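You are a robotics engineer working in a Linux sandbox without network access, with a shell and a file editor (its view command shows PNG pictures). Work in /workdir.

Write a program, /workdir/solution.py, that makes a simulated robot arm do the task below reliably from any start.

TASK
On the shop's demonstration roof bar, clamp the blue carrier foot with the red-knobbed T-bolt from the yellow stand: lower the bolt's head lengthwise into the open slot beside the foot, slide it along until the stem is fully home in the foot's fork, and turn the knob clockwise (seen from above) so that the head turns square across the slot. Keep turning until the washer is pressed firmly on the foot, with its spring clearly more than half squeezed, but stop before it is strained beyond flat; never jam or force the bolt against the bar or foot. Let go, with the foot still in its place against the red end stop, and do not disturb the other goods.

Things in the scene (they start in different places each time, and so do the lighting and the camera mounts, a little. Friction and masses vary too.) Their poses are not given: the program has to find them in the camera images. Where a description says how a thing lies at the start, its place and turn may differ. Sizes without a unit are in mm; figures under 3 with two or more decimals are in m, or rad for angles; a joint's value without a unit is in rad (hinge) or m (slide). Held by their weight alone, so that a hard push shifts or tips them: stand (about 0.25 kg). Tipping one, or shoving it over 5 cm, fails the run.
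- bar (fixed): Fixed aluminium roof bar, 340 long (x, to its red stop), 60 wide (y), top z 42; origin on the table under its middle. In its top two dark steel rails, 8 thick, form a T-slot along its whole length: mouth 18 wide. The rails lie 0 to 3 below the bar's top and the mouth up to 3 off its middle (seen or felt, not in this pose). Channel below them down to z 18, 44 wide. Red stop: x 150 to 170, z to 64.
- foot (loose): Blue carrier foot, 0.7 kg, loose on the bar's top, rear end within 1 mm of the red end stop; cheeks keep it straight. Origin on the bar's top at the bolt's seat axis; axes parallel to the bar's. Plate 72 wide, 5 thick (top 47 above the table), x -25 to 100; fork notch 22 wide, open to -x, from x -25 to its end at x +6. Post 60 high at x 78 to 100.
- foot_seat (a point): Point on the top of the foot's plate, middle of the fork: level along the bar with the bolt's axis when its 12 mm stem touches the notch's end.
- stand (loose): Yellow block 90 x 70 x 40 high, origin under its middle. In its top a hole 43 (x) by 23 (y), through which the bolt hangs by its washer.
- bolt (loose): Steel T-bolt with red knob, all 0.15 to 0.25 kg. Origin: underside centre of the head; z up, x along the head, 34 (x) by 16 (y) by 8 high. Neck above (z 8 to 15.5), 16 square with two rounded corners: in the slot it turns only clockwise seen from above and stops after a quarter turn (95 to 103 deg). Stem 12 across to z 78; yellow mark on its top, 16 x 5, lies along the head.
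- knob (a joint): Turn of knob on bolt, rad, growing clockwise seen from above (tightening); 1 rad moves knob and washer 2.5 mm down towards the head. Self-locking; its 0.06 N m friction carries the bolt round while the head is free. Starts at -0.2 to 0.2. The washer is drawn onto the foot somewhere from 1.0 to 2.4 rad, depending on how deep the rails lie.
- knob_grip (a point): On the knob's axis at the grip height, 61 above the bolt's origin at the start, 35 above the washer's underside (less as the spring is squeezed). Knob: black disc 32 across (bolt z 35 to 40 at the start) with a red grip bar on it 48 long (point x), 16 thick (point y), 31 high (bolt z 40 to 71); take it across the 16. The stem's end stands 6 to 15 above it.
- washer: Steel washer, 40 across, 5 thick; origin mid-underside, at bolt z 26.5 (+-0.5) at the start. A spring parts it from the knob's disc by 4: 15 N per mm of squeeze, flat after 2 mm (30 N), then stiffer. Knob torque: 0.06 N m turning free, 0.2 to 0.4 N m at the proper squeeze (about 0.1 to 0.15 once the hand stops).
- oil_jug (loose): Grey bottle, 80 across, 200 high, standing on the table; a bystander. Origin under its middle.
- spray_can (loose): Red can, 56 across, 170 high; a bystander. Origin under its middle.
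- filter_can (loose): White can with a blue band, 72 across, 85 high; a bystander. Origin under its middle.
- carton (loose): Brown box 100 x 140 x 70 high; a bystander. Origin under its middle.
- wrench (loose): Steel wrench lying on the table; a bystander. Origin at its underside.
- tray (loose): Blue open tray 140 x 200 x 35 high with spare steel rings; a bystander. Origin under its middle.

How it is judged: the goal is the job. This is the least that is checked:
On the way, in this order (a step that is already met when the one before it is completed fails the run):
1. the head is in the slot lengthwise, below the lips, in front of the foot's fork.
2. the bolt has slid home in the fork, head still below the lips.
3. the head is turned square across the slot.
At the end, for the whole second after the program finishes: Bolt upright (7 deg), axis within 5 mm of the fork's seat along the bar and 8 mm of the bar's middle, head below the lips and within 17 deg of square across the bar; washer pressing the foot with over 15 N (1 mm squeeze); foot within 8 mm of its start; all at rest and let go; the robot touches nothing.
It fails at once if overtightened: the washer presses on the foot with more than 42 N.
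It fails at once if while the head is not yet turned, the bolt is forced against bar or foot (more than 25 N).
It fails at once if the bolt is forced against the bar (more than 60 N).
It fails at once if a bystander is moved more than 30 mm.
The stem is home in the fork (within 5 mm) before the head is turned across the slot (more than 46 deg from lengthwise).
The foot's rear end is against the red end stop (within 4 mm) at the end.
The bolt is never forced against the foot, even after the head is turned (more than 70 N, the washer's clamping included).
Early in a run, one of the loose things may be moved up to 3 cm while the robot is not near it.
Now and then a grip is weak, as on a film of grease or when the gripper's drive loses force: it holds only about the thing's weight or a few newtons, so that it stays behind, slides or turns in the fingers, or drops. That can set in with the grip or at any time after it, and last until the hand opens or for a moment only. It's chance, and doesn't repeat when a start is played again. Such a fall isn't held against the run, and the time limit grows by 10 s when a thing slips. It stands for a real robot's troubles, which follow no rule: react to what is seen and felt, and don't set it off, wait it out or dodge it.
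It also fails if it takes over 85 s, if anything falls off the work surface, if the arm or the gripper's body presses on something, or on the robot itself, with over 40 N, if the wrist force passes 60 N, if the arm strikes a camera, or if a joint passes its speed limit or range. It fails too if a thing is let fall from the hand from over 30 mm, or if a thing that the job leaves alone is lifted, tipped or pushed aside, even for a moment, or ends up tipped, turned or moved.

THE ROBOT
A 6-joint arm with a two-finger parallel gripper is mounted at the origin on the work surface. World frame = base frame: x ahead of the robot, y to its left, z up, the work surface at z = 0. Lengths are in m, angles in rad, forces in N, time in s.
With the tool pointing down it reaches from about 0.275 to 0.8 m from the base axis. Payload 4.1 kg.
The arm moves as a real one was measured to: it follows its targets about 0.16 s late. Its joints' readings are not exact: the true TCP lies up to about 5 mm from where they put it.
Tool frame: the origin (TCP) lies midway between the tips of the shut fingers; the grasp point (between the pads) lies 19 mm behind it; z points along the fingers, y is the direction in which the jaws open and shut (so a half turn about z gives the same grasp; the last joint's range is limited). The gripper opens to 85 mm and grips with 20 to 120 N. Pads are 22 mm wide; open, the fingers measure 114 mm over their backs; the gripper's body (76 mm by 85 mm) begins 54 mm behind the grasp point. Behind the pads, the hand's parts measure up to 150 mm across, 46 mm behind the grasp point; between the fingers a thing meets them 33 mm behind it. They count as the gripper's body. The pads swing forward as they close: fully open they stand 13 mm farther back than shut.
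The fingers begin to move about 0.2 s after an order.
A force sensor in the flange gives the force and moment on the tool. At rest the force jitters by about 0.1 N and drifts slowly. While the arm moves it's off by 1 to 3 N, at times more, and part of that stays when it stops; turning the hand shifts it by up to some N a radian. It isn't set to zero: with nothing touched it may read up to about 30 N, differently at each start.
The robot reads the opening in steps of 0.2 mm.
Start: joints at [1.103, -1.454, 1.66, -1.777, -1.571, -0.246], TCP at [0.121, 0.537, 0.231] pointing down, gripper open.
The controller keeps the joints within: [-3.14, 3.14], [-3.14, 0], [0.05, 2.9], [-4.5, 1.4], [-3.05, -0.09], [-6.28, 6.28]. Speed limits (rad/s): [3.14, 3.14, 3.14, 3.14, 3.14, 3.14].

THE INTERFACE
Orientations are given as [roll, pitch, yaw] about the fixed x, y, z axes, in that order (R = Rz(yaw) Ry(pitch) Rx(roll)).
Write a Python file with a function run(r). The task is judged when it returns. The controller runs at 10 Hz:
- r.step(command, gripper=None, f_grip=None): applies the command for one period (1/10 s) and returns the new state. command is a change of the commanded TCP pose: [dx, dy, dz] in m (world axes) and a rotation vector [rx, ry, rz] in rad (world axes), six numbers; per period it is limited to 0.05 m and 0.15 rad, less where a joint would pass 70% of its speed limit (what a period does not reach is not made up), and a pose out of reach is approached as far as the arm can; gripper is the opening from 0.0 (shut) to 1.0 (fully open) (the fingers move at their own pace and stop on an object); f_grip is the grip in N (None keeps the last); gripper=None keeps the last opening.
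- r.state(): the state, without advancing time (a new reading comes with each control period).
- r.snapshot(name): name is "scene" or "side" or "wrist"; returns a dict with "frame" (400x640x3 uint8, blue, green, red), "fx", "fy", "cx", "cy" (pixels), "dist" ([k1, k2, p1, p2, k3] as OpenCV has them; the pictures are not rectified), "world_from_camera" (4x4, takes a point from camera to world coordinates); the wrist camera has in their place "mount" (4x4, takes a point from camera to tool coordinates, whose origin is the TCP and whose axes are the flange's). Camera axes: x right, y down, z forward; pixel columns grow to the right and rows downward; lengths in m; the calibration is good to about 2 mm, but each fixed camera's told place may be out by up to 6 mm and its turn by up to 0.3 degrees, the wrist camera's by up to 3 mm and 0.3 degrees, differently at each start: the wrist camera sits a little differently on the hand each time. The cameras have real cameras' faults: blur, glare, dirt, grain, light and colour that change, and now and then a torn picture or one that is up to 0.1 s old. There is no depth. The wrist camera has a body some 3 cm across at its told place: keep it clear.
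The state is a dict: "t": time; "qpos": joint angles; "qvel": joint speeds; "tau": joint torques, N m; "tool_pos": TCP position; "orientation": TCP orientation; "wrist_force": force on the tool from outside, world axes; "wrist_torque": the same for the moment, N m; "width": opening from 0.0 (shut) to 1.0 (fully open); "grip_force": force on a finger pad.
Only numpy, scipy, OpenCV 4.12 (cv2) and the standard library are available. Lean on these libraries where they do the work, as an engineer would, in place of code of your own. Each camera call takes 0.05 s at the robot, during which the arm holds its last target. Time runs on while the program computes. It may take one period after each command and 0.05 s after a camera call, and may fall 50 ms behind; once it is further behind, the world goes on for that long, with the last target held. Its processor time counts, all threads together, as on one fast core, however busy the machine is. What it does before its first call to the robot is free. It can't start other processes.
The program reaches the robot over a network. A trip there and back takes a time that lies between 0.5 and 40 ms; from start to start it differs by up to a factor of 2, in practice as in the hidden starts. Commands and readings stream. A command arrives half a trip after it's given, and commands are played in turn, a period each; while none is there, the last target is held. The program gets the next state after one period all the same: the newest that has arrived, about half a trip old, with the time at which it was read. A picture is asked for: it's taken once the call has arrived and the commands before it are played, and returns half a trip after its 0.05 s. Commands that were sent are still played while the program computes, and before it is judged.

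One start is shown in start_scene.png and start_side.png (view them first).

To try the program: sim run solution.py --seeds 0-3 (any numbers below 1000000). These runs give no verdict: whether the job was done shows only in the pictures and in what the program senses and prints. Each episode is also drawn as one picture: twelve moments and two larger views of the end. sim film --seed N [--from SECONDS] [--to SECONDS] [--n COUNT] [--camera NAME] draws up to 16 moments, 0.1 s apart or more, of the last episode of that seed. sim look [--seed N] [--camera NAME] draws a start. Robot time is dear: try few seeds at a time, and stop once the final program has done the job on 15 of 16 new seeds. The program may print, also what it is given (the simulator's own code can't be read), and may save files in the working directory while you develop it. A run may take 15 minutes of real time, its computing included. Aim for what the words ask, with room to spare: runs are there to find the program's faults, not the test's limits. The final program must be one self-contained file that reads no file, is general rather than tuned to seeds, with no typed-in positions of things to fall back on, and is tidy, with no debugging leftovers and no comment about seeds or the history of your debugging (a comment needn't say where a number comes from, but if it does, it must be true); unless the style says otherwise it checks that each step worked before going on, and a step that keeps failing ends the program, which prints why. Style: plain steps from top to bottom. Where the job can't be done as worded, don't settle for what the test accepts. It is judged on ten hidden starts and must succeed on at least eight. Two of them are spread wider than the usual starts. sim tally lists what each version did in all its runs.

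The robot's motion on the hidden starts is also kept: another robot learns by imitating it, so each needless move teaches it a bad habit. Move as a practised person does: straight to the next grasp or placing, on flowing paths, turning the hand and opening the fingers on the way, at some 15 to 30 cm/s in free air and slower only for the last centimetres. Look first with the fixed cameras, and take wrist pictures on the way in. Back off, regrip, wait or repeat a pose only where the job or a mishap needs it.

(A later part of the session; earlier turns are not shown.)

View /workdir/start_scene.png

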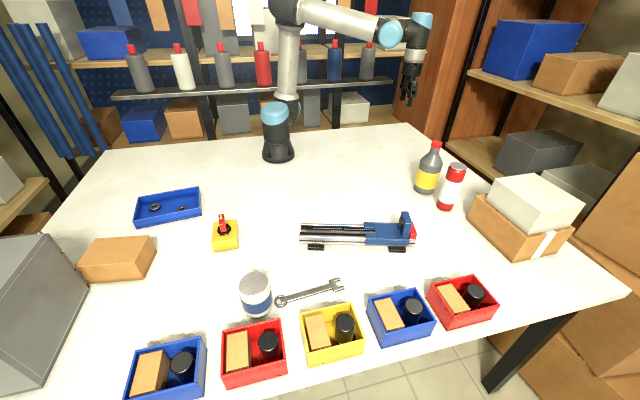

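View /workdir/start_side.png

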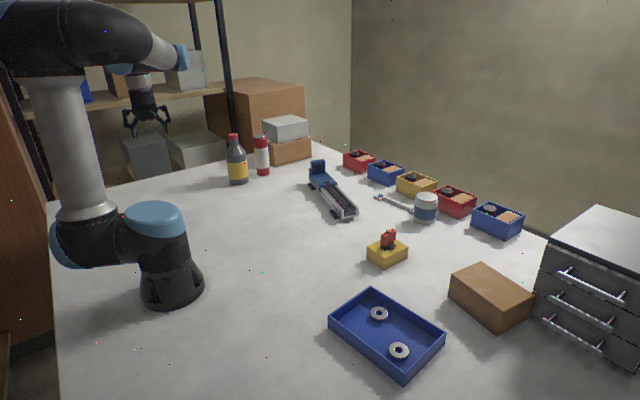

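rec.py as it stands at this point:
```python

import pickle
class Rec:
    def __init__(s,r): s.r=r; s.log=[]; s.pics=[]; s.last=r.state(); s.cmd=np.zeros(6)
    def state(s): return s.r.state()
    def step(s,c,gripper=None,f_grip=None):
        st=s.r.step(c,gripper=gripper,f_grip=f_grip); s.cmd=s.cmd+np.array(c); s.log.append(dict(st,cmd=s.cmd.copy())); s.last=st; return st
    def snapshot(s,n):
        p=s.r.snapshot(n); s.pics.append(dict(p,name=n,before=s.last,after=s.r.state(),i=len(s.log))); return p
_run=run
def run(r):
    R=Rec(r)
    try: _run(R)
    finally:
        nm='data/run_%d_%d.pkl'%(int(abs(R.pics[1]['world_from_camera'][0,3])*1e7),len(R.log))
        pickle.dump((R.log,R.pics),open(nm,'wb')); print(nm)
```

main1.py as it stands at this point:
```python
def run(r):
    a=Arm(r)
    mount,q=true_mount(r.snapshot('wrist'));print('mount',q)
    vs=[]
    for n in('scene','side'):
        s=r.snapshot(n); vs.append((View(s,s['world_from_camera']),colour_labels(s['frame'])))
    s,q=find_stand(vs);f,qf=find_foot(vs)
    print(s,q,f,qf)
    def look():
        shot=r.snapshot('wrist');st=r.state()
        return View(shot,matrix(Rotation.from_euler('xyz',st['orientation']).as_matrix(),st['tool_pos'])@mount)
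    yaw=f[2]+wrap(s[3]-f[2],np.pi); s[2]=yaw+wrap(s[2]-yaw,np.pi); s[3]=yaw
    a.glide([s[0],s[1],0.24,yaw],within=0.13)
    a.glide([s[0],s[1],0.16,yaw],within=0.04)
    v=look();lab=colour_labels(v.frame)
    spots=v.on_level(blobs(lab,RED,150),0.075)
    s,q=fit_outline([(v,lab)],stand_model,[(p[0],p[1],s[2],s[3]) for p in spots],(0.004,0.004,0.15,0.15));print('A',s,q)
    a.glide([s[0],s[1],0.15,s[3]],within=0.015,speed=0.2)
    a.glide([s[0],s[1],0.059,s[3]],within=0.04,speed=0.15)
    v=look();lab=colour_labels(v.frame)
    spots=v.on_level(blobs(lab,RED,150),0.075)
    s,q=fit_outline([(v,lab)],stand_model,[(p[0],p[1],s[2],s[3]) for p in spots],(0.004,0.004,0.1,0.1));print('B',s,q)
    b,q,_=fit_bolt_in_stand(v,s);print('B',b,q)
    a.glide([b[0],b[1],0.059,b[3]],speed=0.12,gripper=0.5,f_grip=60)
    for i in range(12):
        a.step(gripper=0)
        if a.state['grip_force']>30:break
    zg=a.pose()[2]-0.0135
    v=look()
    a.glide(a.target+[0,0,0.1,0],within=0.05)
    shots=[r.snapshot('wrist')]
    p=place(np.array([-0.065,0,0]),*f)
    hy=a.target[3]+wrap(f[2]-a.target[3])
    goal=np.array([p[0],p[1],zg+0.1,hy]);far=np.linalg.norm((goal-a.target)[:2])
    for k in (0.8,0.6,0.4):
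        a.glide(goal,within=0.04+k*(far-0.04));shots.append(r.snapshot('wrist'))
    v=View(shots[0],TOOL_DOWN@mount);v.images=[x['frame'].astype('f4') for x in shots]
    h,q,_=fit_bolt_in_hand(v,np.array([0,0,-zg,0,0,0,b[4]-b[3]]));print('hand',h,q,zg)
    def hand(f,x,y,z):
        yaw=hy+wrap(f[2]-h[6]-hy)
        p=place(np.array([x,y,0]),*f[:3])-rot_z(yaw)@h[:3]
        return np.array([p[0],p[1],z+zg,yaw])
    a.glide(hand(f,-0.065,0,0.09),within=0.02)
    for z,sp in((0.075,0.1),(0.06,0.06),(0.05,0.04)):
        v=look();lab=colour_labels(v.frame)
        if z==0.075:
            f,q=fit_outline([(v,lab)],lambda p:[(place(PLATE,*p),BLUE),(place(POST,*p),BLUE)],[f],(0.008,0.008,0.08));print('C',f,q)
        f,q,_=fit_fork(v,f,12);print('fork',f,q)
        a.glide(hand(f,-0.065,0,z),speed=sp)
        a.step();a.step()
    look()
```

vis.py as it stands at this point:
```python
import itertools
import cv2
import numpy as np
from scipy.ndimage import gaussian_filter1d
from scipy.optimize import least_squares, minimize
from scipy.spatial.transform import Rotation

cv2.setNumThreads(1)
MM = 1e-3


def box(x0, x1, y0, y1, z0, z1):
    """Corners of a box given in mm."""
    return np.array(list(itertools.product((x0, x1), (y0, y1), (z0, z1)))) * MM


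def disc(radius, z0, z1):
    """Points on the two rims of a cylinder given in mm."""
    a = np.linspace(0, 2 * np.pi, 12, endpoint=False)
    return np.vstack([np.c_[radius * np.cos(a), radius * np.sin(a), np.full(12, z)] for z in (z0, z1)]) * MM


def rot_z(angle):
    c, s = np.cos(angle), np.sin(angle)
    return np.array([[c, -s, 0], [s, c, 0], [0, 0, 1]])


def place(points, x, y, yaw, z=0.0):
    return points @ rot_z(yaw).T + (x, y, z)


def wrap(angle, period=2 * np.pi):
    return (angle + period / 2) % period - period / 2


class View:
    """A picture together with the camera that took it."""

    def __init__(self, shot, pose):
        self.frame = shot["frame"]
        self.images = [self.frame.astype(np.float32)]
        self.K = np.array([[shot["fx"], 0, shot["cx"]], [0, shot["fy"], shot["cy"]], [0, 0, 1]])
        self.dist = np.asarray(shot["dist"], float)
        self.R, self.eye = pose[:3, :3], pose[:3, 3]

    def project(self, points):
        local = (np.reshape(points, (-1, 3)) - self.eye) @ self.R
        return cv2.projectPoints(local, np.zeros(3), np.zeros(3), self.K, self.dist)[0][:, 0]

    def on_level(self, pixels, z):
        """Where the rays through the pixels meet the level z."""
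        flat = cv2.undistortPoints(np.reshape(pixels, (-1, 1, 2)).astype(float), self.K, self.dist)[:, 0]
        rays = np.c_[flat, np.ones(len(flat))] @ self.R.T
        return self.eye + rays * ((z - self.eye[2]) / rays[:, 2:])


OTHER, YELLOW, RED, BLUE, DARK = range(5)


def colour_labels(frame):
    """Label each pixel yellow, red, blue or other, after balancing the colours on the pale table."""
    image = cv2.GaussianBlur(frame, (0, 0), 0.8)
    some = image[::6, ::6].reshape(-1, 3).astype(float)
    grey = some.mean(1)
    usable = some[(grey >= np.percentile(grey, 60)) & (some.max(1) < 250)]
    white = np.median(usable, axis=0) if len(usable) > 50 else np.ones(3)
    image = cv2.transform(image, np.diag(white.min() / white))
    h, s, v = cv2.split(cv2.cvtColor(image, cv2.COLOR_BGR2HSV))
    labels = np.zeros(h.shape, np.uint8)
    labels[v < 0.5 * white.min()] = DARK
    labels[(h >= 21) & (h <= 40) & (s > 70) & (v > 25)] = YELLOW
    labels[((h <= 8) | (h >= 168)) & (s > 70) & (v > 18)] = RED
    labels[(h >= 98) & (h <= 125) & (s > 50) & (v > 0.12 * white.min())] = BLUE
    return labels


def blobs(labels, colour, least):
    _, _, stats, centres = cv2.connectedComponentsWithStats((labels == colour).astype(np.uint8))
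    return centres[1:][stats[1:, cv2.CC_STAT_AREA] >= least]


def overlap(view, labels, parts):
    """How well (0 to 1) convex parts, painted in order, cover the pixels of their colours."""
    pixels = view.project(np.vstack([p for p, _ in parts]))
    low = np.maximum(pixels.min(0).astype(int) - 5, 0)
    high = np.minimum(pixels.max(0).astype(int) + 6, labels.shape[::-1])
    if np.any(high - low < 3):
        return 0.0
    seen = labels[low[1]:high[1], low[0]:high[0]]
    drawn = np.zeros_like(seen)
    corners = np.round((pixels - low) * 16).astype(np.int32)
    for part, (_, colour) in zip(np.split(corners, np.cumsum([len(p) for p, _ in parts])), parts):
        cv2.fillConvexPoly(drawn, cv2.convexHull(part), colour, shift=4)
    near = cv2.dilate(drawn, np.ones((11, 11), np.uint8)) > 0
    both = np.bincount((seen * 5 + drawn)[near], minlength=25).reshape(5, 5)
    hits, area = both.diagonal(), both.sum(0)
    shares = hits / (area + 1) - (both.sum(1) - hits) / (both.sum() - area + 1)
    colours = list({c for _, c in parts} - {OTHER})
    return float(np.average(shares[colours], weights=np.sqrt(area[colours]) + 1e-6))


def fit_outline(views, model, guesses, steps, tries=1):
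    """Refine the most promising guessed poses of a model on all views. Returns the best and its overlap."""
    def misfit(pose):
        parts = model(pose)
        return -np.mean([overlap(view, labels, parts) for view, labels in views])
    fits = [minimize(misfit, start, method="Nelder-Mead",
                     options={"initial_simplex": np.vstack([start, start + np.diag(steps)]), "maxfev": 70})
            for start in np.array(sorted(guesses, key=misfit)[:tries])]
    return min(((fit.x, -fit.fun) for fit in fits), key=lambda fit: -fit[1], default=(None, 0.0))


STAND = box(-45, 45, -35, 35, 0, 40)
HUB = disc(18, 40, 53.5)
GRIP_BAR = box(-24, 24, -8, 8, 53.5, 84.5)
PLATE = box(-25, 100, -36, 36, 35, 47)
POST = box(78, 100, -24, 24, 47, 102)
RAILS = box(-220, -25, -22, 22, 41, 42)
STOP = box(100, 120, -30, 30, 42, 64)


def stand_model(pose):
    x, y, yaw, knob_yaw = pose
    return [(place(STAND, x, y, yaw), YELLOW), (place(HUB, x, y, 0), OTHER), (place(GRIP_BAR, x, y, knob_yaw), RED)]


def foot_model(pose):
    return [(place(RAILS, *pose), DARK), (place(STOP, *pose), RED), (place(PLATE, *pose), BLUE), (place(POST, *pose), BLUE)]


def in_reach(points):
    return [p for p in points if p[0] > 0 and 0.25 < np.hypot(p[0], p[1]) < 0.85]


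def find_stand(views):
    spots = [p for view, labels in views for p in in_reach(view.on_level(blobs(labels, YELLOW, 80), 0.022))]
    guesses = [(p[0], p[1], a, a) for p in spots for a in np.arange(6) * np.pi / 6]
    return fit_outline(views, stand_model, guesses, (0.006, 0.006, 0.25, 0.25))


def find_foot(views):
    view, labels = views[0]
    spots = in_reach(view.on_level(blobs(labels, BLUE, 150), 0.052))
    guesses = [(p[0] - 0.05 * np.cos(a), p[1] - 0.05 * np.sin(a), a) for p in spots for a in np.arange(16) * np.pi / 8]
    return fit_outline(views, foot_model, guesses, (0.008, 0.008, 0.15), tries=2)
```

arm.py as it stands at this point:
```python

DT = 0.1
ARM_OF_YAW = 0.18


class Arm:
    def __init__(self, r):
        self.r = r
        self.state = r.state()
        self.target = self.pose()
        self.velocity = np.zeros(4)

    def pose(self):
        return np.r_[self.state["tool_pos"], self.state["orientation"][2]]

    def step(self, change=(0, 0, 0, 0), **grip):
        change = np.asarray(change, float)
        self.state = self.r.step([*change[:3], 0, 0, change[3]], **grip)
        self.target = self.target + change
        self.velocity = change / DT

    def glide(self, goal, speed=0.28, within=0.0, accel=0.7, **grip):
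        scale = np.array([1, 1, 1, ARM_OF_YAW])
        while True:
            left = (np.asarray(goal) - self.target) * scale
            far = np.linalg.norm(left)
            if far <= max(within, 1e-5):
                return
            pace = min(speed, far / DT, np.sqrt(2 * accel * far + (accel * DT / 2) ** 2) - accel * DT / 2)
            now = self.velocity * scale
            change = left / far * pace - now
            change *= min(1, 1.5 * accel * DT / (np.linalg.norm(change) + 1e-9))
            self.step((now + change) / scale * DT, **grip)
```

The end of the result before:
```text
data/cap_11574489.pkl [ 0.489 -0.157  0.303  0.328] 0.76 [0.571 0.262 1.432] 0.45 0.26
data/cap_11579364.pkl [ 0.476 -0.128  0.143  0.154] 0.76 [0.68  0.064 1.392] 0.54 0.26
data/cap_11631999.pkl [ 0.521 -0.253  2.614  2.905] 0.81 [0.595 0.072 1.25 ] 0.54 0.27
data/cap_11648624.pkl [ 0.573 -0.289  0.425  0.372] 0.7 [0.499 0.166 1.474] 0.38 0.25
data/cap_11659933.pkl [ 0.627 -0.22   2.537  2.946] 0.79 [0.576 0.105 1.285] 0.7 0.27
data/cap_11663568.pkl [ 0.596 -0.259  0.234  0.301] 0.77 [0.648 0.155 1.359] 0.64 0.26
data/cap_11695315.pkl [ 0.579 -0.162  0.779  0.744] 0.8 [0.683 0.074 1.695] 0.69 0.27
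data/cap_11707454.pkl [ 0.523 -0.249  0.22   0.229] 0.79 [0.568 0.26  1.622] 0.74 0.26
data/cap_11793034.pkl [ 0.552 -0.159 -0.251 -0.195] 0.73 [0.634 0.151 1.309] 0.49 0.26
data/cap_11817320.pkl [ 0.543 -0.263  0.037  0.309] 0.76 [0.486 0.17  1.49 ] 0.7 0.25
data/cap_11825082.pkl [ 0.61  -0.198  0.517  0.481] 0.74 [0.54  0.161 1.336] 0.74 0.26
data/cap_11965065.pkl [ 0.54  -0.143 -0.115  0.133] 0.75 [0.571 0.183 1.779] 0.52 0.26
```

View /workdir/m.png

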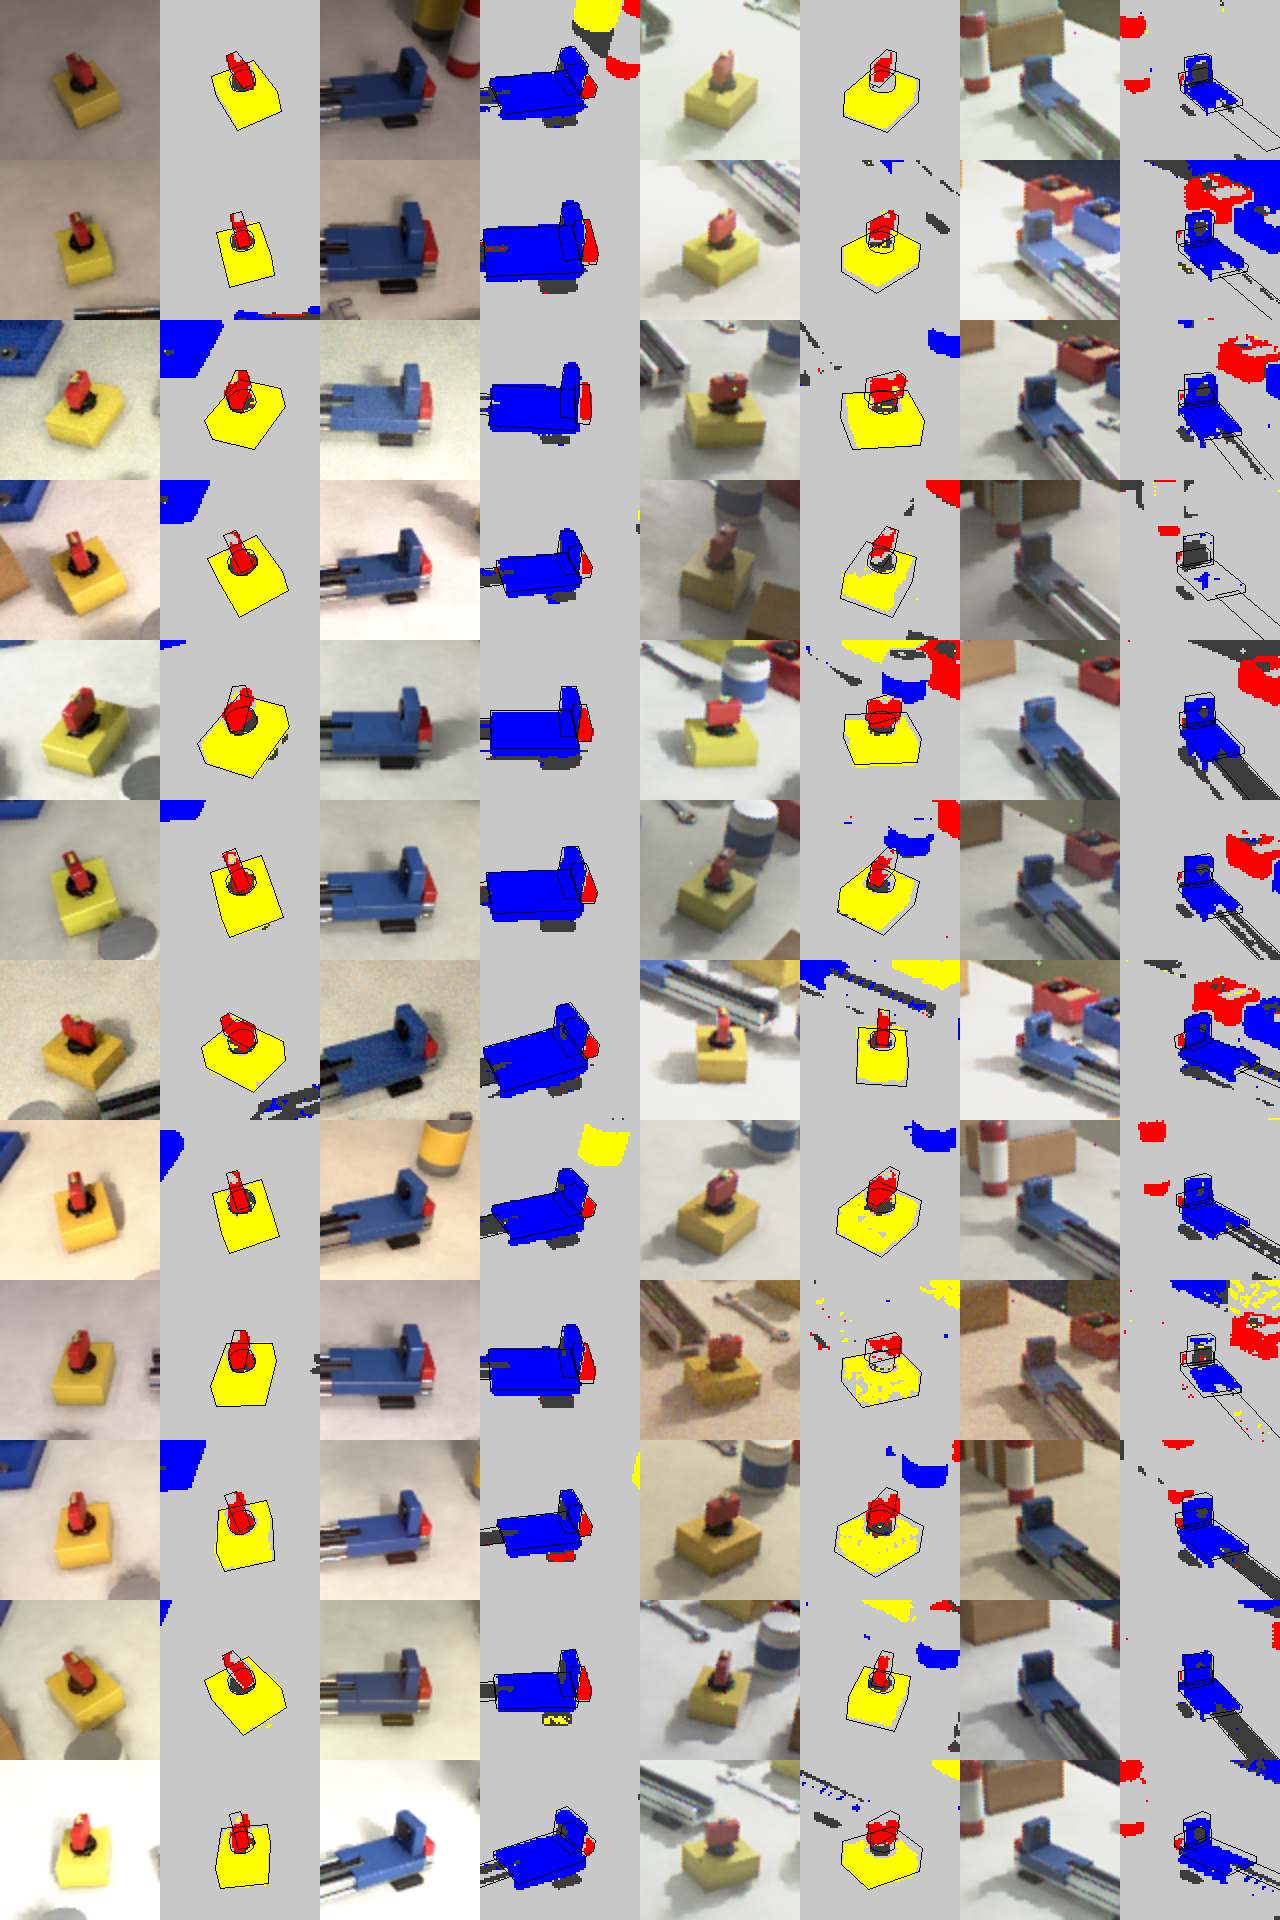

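```bash
cd /workdir; cat >> models.py <<'E'


ACROSS = np.arange(-34, 34.01, 0.1) * MM


def slot_strip(view, foot, x0, x1):
    """The brightness of the bar's top from x0 to x1 along it, sampled at ACROSS."""
    along = np.arange(x0, x1, MM)
    ends = ACROSS[::20]
    grid = np.stack(np.broadcast_arrays(along[:, None], ends, 0.0405), -1)
    coarse = view.project(place(grid, *foot)).reshape(len(along), len(ends), 2)
    pixels = interp1d(ends, coarse, axis=1, fill_value="extrapolate")(ACROSS).astype(np.float32)
    return along, cv2.remap(view.images[0] @ np.float32(LUMA), pixels, None, cv2.INTER_CUBIC)
E
sed -i 's/^from scipy.ndimage/from scipy.interpolate import interp1d\nfrom scipy.ndimage/' vis.py
python3 - <<'E'
s=open('main1.py').read()
s=s.replace("def run(r):\n","def run(r):\n    np.set_printoptions(precision=4,suppress=True)\n")
s=s.replace('''        a.step();a.step()
    look()
''','''        a.step();a.step()
    look()
    pickle.dump((f,h,b),open('data/est_%d.pkl'%int(abs(vs[0][0].eye[0])*1e7),'wb'))
''')
open('main1.py','w').write(s)
E
cat vis.py edge.py models.py arm.py main1.py rec.py | sed 's/^ARM_OF_YAW = 0.18/ARM_OF_YAW = 0.2/' > dev.py; sim run dev.py --seeds 6-9
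```

```text
seed 6: ran (11.17 s, 0.33 s of it while the program computed)
  peaks (forces smoothed over 0.04 s; joint_speed as a share of its limit): {'wrist_N': 3.44, 'joint_speed': 0.25}
  printed:
    mount 1.0
    [ 0.5735 -0.288   0.4103  0.3606] 0.7039479705509113 [0.4992 0.1662 1.4805] 0.3686016280455806
    A [ 0.5791 -0.2965  0.3931  0.2443] 0.8116259160116283
    B [ 0.5752 -0.2869  0.3965  0.274 ] 0.8308518320335411
    B [ 0.5729 -0.2872  0.0092  0.2471  0.3954 -0.0008 -0.0007  0.403 ] 0.9285714285714286
    hand [-0.001  -0.0001 -0.0441  0.      0.0018  0.0005  0.1354] 0.9310344827586207 0.045571199440236784
    C [0.4916 0.1777 1.5319] 0.8401228723863828
    fork [0.4917 0.1789 1.5218 0.0009] 1.0
    fork [0.4965 0.1701 1.4869 0.0027] 1.0
    fork [0.4967 0.1696 1.4856 0.0026] 1.0
    data/run_11648624_88.pkl
seed 7: ran (10.32 s, 0.28 s of it while the program computed)
  peaks (forces smoothed over 0.04 s; joint_speed as a share of its limit): {'wrist_N': 3.66, 'joint_speed': 0.25}
  printed:
    mount 1.0
    [ 0.4881 -0.1568  0.2837  0.3409] 0.7607442103145801 [0.5708 0.2622 1.4366] 0.46126289129012105
    A [ 0.4999 -0.166   0.3114  0.492 ] 0.7557073790875656
    B [ 0.497  -0.1582  0.3217  0.4583] 0.837596100148012
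    B [ 0.495  -0.1596  0.0071  0.4696  0.3489 -0.     -0.0001  0.3313] 1.0
    hand [-0.0007 -0.0001 -0.0459  0.0017  0.0027  0.0001 -0.1146] 0.8275862068965517 0.04557487157246465
    C [0.5713 0.2596 1.4534] 0.613693674908008
    fork [0.5722 0.269  1.4442 0.0019] 1.0
    fork [0.5737 0.2611 1.4062 0.0035] 1.0
    fork [0.5737 0.2606 1.4057 0.0036] 1.0
    data/run_11574489_80.pkl
seed 8: ran (10.94 s, 0.28 s of it while the program computed)
  peaks (forces smoothed over 0.04 s; joint_speed as a share of its limit): {'wrist_N': 2.93, 'joint_speed': 0.29}
  printed:
    mount 1.0
    [ 0.5404 -0.1429 -0.1056  0.2354] 0.7484905709556962 [0.5719 0.1833 1.7705] 0.5202466352570808
    A [ 0.5426 -0.149  -0.1811 -0.2826] 0.8099707753939698
    B [ 0.5412 -0.1408 -0.1711 -0.2985] 0.7861095895510295
    B [ 0.536  -0.1395  0.0025 -0.3242 -0.1547 -0.0001 -0.0003 -0.1686] 0.9761904761904762
    hand [-0.0004 -0.0002 -0.0457  0.0015 -0.026  -0.0028  0.1645] 0.9655172413793104 0.0456030531194115
    C [0.5613 0.192  1.7942] 0.8302557162047322
    fork [0.561  0.1935 1.7924 0.0001] 1.0
    fork [0.5637 0.1869 1.7474 0.0023] 1.0
    fork [0.5639 0.1863 1.7455 0.0022] 1.0
    data/run_11965065_86.pkl
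seed 9: ran (11.02 s, 0.28 s of it while the program computed)
  peaks (forces smoothed over 0.04 s; joint_speed as a share of its limit): {'wrist_N': 3.29, 'joint_speed': 0.25}
  printed:
    mount 1.0
    [ 0.523  -0.2494  0.2137  0.2155] 0.7918818445655162 [0.5676 0.2603 1.6216] 0.7393369104147716
    A [ 0.5353 -0.261   0.174   0.0847] 0.6853250241094951
    B [ 0.5319 -0.2513  0.1962  0.0861] 0.8293448826333149
    B [ 0.5289 -0.2517  0.0092  0.0934  0.1845  0.0002 -0.0001  0.1992] 0.9047619047619048
    hand [-0.0008 -0.     -0.0453  0.0042 -0.0219 -0.0028  0.0962] 0.9655172413793104 0.045596480810587176
    C [0.572  0.2653 1.6647] 0.7108435394520137
    fork [0.5716 0.2676 1.6441 0.0026] 1.0
    fork [0.5732 0.2596 1.6169 0.003 ] 1.0
    fork [0.5733 0.2589 1.6145 0.003 ] 1.0
    data/run_11707454_87.pkl
seed 6 drawn, picture: /workdir/pics/film_22_6.png
seed 7 drawn, picture: /workdir/pics/film_22_7.png
seed 8 drawn, picture: /workdir/pics/film_22_8.png
seed 9 drawn, picture: /workdir/pics/film_22_9.png
4 run
```

```bash
cd /workdir; cat > t4.py <<'E'
for f in('vis','edge','models','dbg'): exec(open(f+'.py').read())
o=[];o2=[]
for e in sorted(glob.glob('data/est_*')):
    f,h,b=pickle.load(open(e,'rb'))
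    log,pics=pickle.load(open(glob.glob('data/run_'+e[9:-4]+'*')[0],'rb'))
    mount,_=true_mount(pics[0])
    print(e)
    for P in pics[-4:]:
        for key in('before','after'):
            v=View(P,toolT(P[key])@mount);g,q,m=fit_fork(v,f,20)
            print(key,'%.3f'%P[key]['t'],(g-f)*1e3,q,end='   ')
        print()
        al,im=slot_strip(v,g[:3],-.075,.008)
        im=cv2.resize(((im.clip(0)/255)**.6*255).astype('u1'),(480,330))
        pl=np.full((150,480),255,'u1')
        for x0,x1,c in((-.045,-.027,0),(-.023,.003,150)):
            pr=slot_strip(v,g[:3],x0,x1)[1].mean(0)
            cv2.polylines(pl,[np.c_[np.arange(len(pr))*480/len(pr),149-(pr.clip(0)/255)**.6*149].astype('i4')],False,c)
        for y in(-22,-9,9,22): pl[:12,int((y+34)/68*480)]=0
        o.append(np.vstack([im,pl]))
    v=View(pics[-1],TOOL_DOWN@mount);_,_,m=fit_bolt_in_hand(v,h)
    o2.append(draw(v,m(h),290,200,100,190,4.8))
mosaic(o,4);mosaic(o2,4,'m2.png')
E
python3 t4.py
```

View /workdir/m.png

View /workdir/m2.png

```text
data/est_11574489.pkl
before 7.150 [-0.16 -1.07  6.34 -0.55] 1.0   after 7.208 [-1.49  8.39 38.40 -1.63] 1.0   
before 7.758 [-0.02  0.26 -0.10  0.23] 1.0   after 7.808 [ 0.03  0.48  0.40 -0.01] 1.0   
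before 8.408 [-0.04  0.08  0.41  0.13] 1.0   after 8.458 [-0.00  0.00 -0.01 -0.00] 1.0   
before 8.958 [-0.06  0.08 -0.02  0.13] 1.0   after 9.017 [-0.04  0.06 -0.05 -0.10] 1.0   
data/est_11648624.pkl
before 7.908 [-1.15  0.42 16.34 -0.85] 1.0   after 7.958 [-5.01  9.27 36.12 -1.72] 1.0   
before 8.617 [-0.12  0.25  0.61  0.20] 1.0   after 8.675 [-0.21  0.48  1.29  0.04] 1.0   
before 9.275 [-0.08  0.10  0.40  0.15] 1.0   after 9.325 [-0.00 -0.00 -0.00 -0.00] 1.0   
before 9.825 [-0.09  0.09  1.39  0.14] 1.0   after 9.875 [-0.07  0.08  1.37 -0.08] 1.0   
data/est_11707454.pkl
before 8.008 [-0.23  0.46  6.54  0.41] 1.0   after 8.058 [-1.67  8.72 29.20 -0.37] 1.0   
before 8.558 [-0.13  0.37  1.52  0.31] 1.0   after 8.617 [-0.02  0.67  2.40  0.01] 1.0   
before 9.117 [-0.07  0.23  0.84  0.42] 1.0   after 9.167 [-0.00 -0.00 -0.05 -0.00] 1.0   
before 9.667 [-0.12  0.17  0.69  0.47] 1.0   after 9.725 [-0.10  0.16  0.63  0.24] 1.0   
data/est_11965065.pkl
before 7.725 [-0.38  0.42  7.61 -0.50] 1.0   after 7.775 [-2.94  7.12 47.13 -2.08] 1.0   
before 8.375 [-0.04  0.31  0.93  0.31] 1.0   after 8.433 [-0.18  0.58  1.99  0.08] 1.0   
before 9.033 [-0.05  0.07  0.56  0.15] 1.0   after 9.083 [-0.00  0.00  0.02 -0.00] 1.0   
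before 9.583 [-0.16  0.13  1.17  0.35] 1.0   after 9.642 [-0.14  0.12  1.09  0.12] 1.0
```

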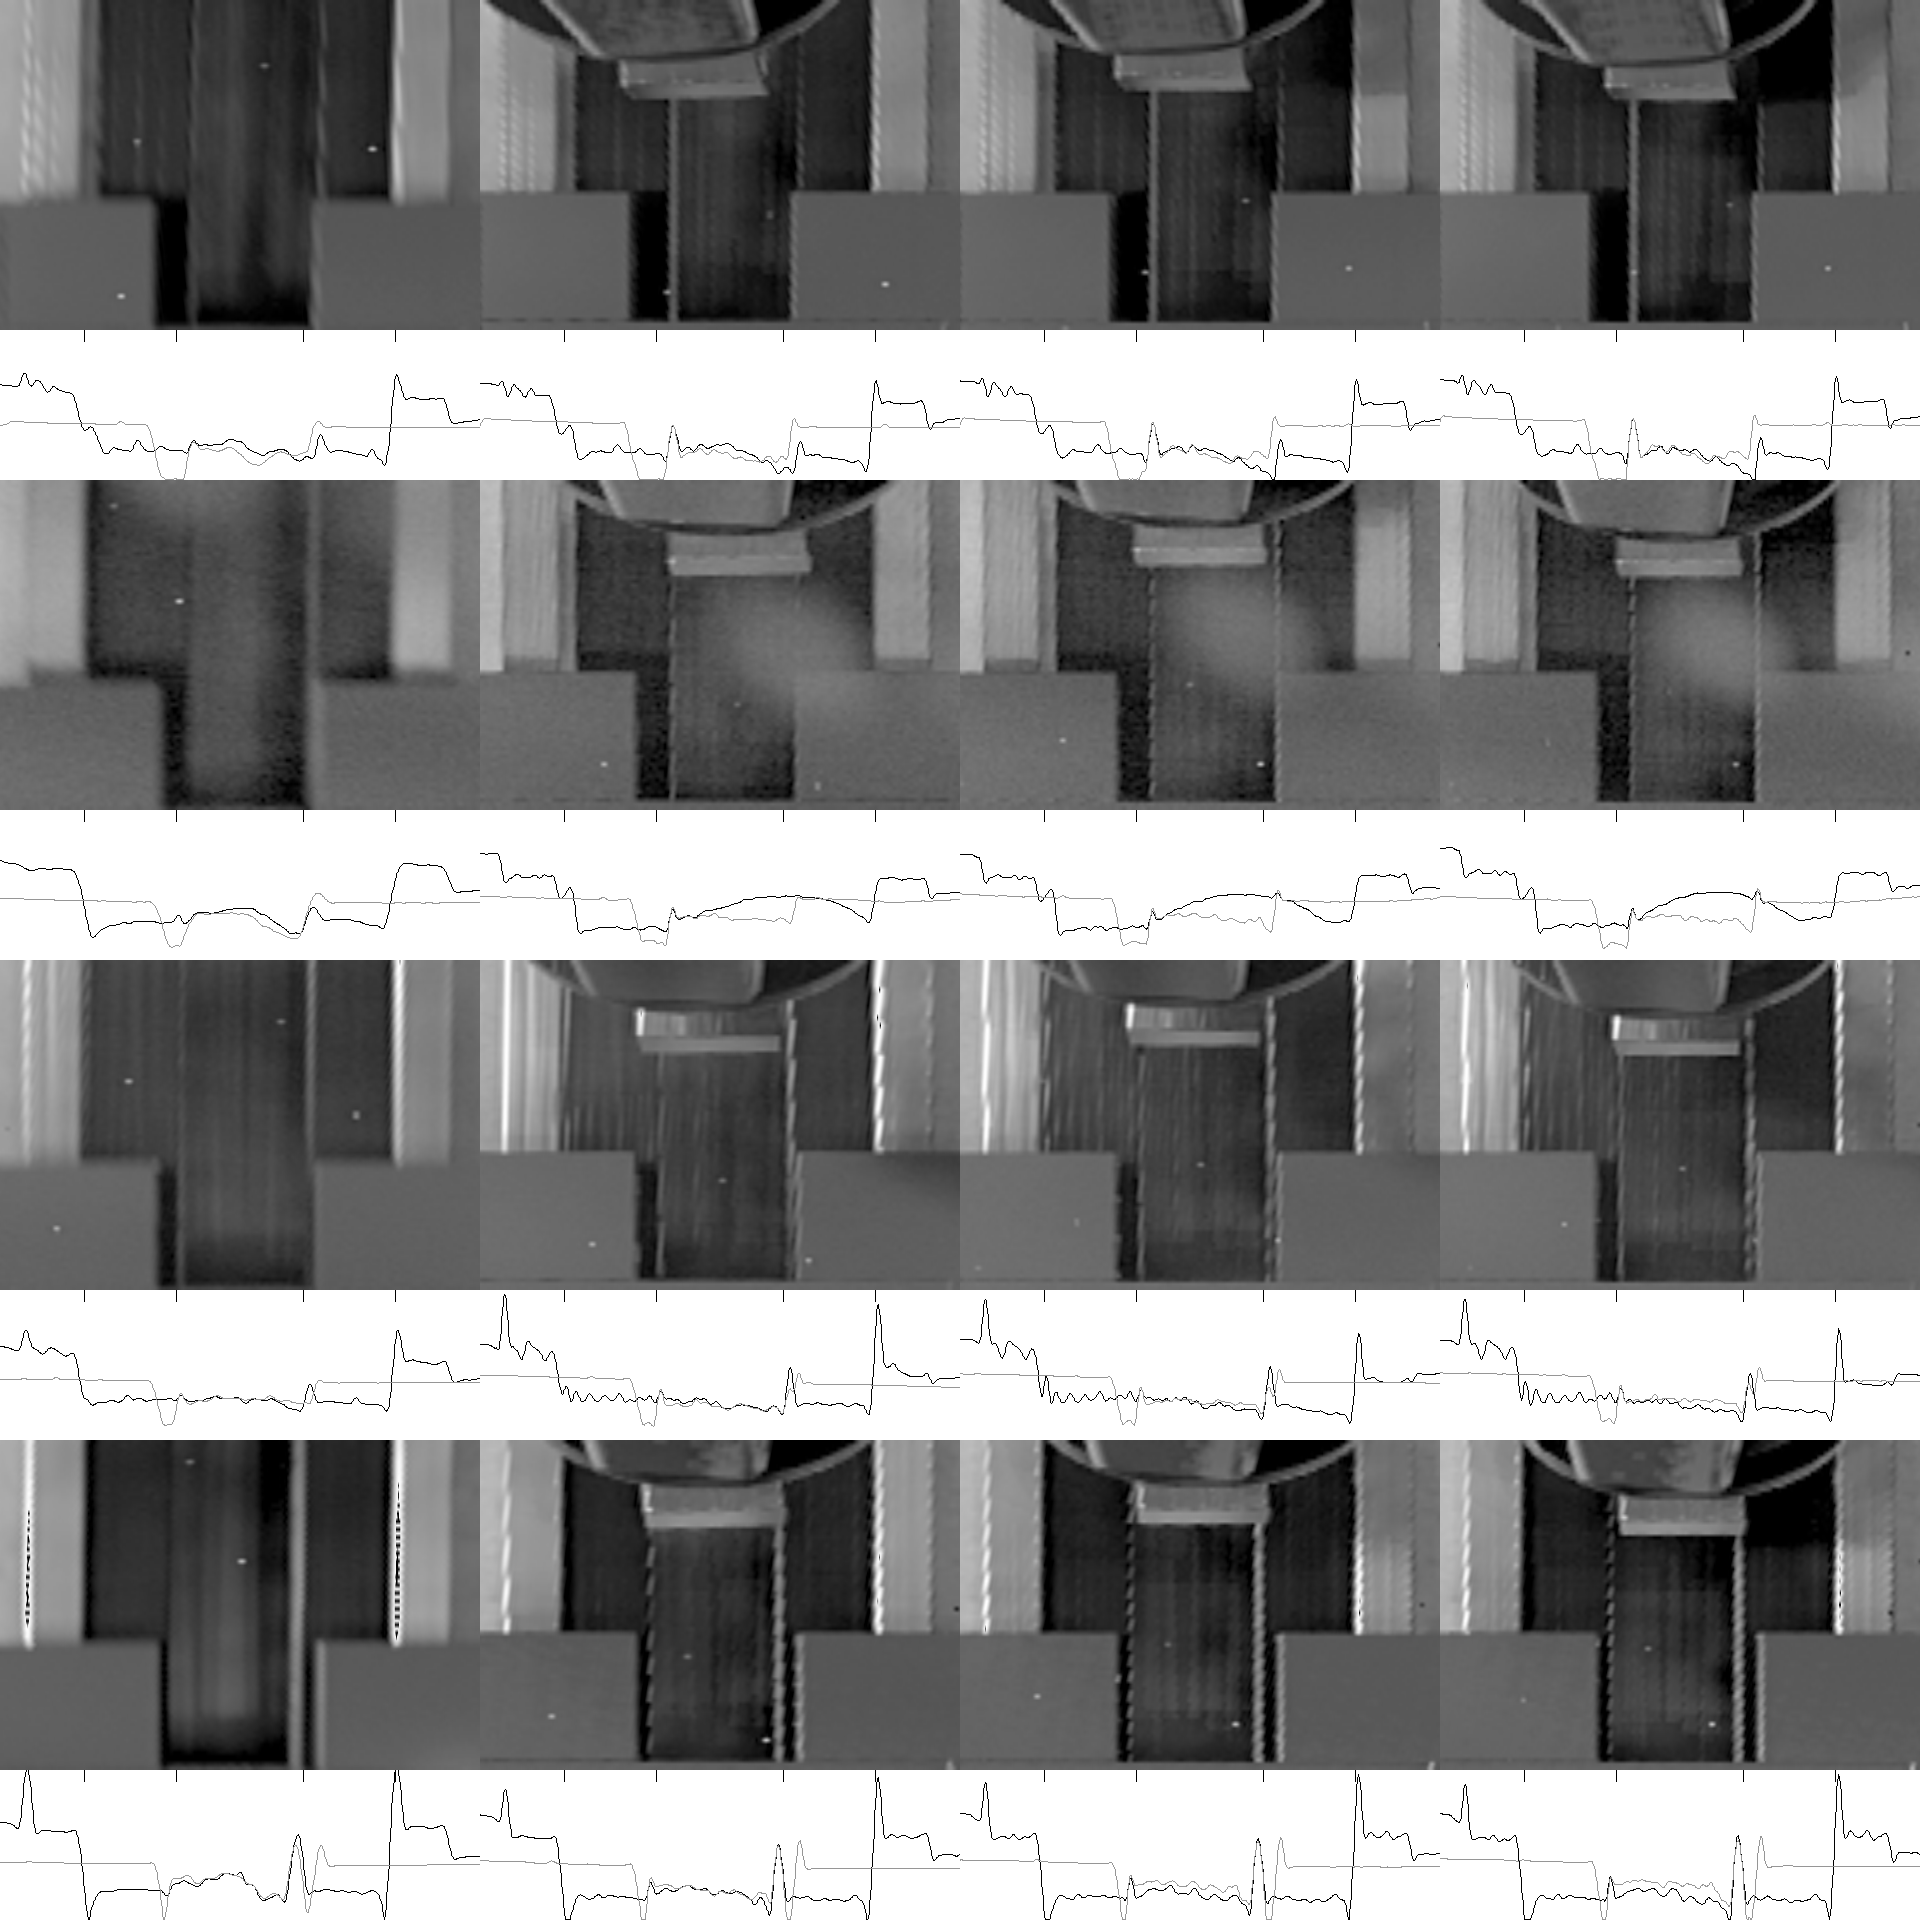

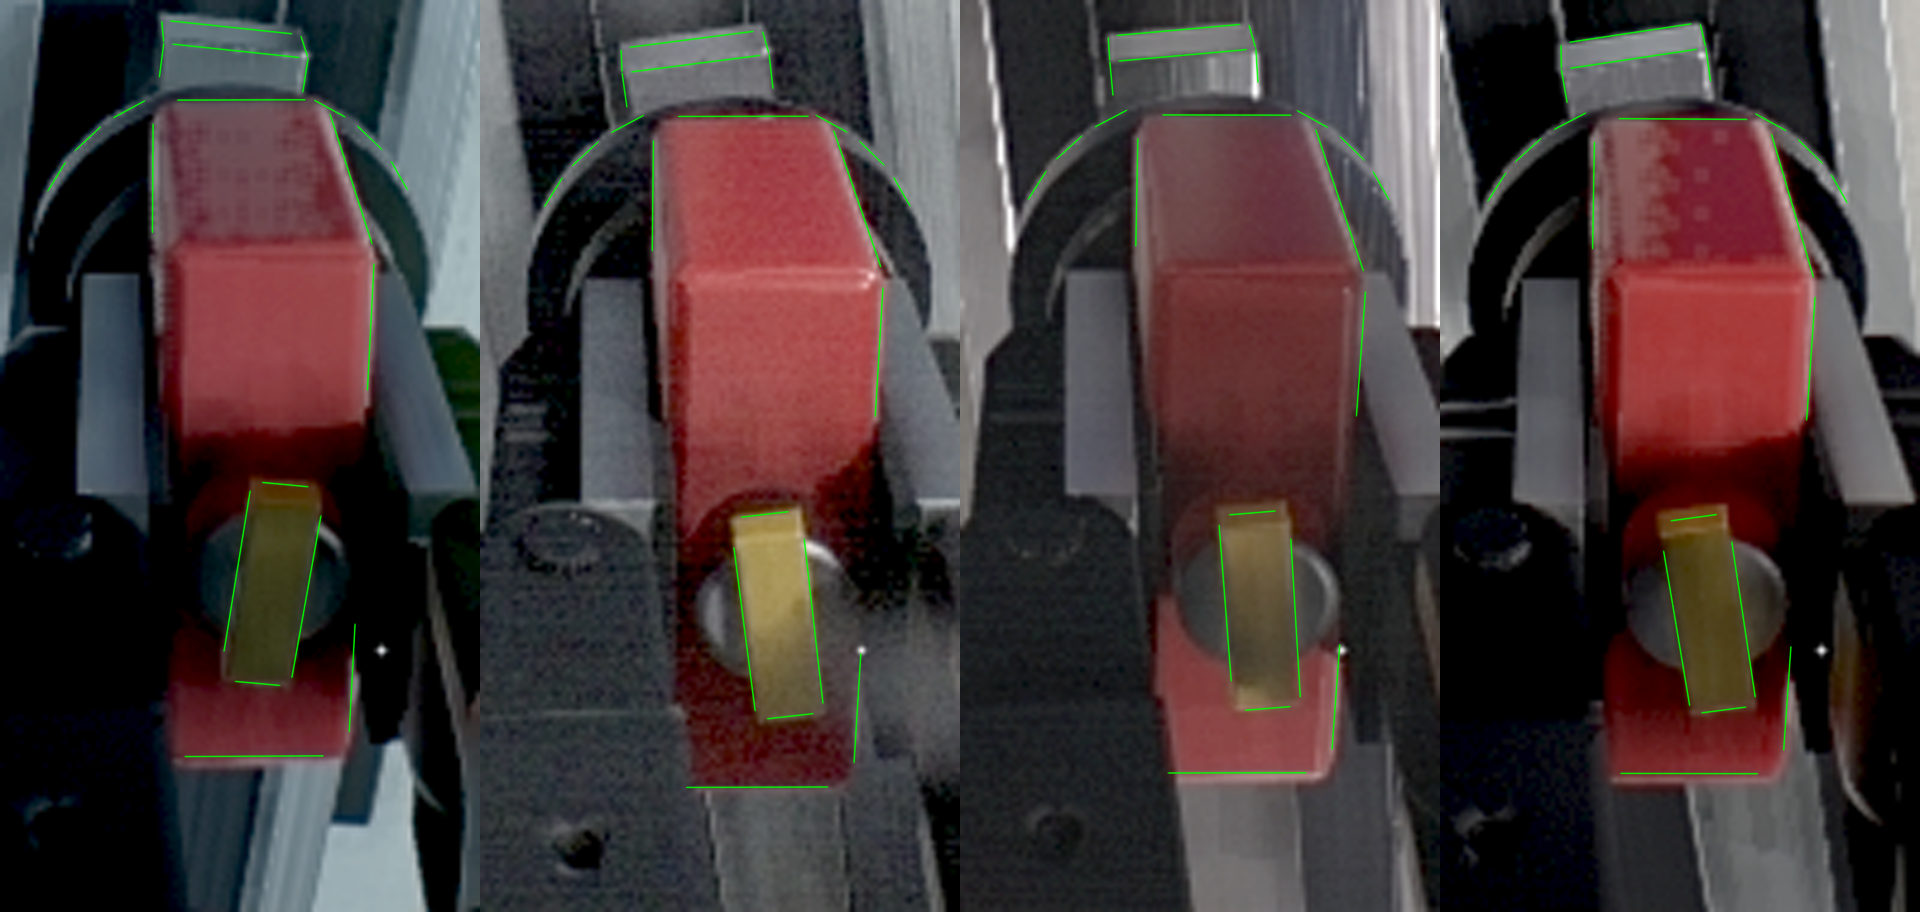

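```bash
cd /workdir; python3 - <<'E'
s=open('models.py').read()
s=s[:s.index("ACROSS =")]+'''ACROSS = np.arange(-16, 16.01, 0.1) * MM
MOUTH_OFFSETS = np.arange(-3.6, 3.61, 0.05) * MM


def mouth_evidence(view, foot):
    """For each of MOUTH_OFFSETS, how clearly the bright edges of the two rails show there."""
    def ridges(x0, x1):
        grid = np.stack(np.broadcast_arrays(np.arange(x0, x1, 0.5)[:, None] * MM, ACROSS[::40], 0.0405 + foot[3]), -1)
        pixels = view.project(place(grid, *foot[:3])).reshape(*grid.shape[:2], 2)
        pixels = interp1d(ACROSS[::40], pixels, axis=1, fill_value="extrapolate")(ACROSS).astype(np.float32)
        strip = cv2.remap(view.images[0] @ np.float32(LUMA), pixels, None, cv2.INTER_CUBIC)
        return -gaussian_filter1d(trim_mean(strip, 0.1), 4, order=2).clip(None, 0) * 16

    before_fork, in_fork = ridges(-44, -27), ridges(-23, 3) * (np.abs(ACROSS) < 0.0098)
    lines = np.where(np.abs(ACROSS) < 0.0098, (before_fork + in_fork) / 2, before_fork)
    return sum(np.log1p(np.interp(MOUTH_OFFSETS + side, ACROSS, lines)) for side in (-0.00905, 0.00905))
'''
open('models.py','w').write(s)
E
sed -i 's/^from scipy.spatial.transform import Rotation/&\nfrom scipy.stats import trim_mean/' vis.py
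cat > t5.py <<'E'
for f in('vis','edge','models','dbg'): exec(open(f+'.py').read())
o=[]
for e in sorted(glob.glob('data/est_*')):
    f,h,b=pickle.load(open(e,'rb'))
    log,pics=pickle.load(open(glob.glob('data/run_'+e[9:-4]+'*')[0],'rb'))
    mount,_=true_mount(pics[0])
    for P in pics[-4:]:
        v=View(P,toolT(P['before'])@mount);g,q,m=fit_fork(v,f,20)
        t=time.process_time();ev=mouth_evidence(v,g);k=ev.argmax()
        print('%.2f %.2f second %.2f'%(MOUTH_OFFSETS[k]*1e3,ev[k],ev[np.abs(MOUTH_OFFSETS-MOUTH_OFFSETS[k])>.0009].max()),end=' | ')
    print(time.process_time()-t)
    for P in pics[4:6]:
        v=View(P,toolT(P['before'])@mount);g,q,m=fit_bolt_in_stand(v,b[[0,1,7,3]]);print('   stand z',g[2]*1e3-13.5,q,'foot z',f[3]*1e3,'knob',np.degrees([g[4]-g[3],g[7]-g[3],h[6]-h[5],h[6]]))
E
python3 t5.py
```

```text
2.55 3.71 second 1.05 | 2.75 4.56 second 1.64 | 2.75 4.86 second 1.06 | 2.75 5.00 second 1.56 | 0.003830264000000083
   stand z 2.2150507930755996 1.0 foot z 3.5539219771924775 knob [-6.88 -7.93 -6.57 -6.57]
   stand z -0.5002704466671268 0.7142857142857143 foot z 3.5539219771924775 knob [-6.60 -8.75 -6.57 -6.57]
1.15 1.73 second 0.93 | 2.55 2.28 second 1.13 | 2.20 2.65 second 1.13 | 2.20 2.94 second 1.43 | 0.0034138870000000043
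   stand z 3.0250849131031217 0.9285714285714286 foot z 2.646193902436906 knob [8.50 8.93 7.73 7.76]
   stand z 1.5702440941969762 0.7619047619047619 foot z 2.646193902436906 knob [ 8.31 10.06  7.73  7.76]
0.85 4.07 second 0.70 | 0.95 5.29 second 1.12 | 0.95 5.37 second 1.36 | 0.95 5.33 second 1.36 | 0.003518611999999921
   stand z 3.0345659254748227 0.9047619047619048 foot z 3.00655961530959 knob [5.23 6.07 5.67 5.51]
   stand z 1.7875723450781447 0.6904761904761905 foot z 3.00655961530959 knob [4.83 5.67 5.67 5.51]
-0.55 3.99 second 2.28 | -0.65 5.24 second 1.38 | -0.65 5.54 second 1.02 | -0.75 5.51 second 1.19 | 0.0031662879999998506
   stand z -3.835299919113334 0.9285714285714286 foot z 2.20659482160296 knob [9.76 8.95 9.59 9.43]
   stand z 1.3981871595325561 0.8809523809523809 foot z 2.20659482160296 knob [10.06  9.12  9.59  9.43]
```

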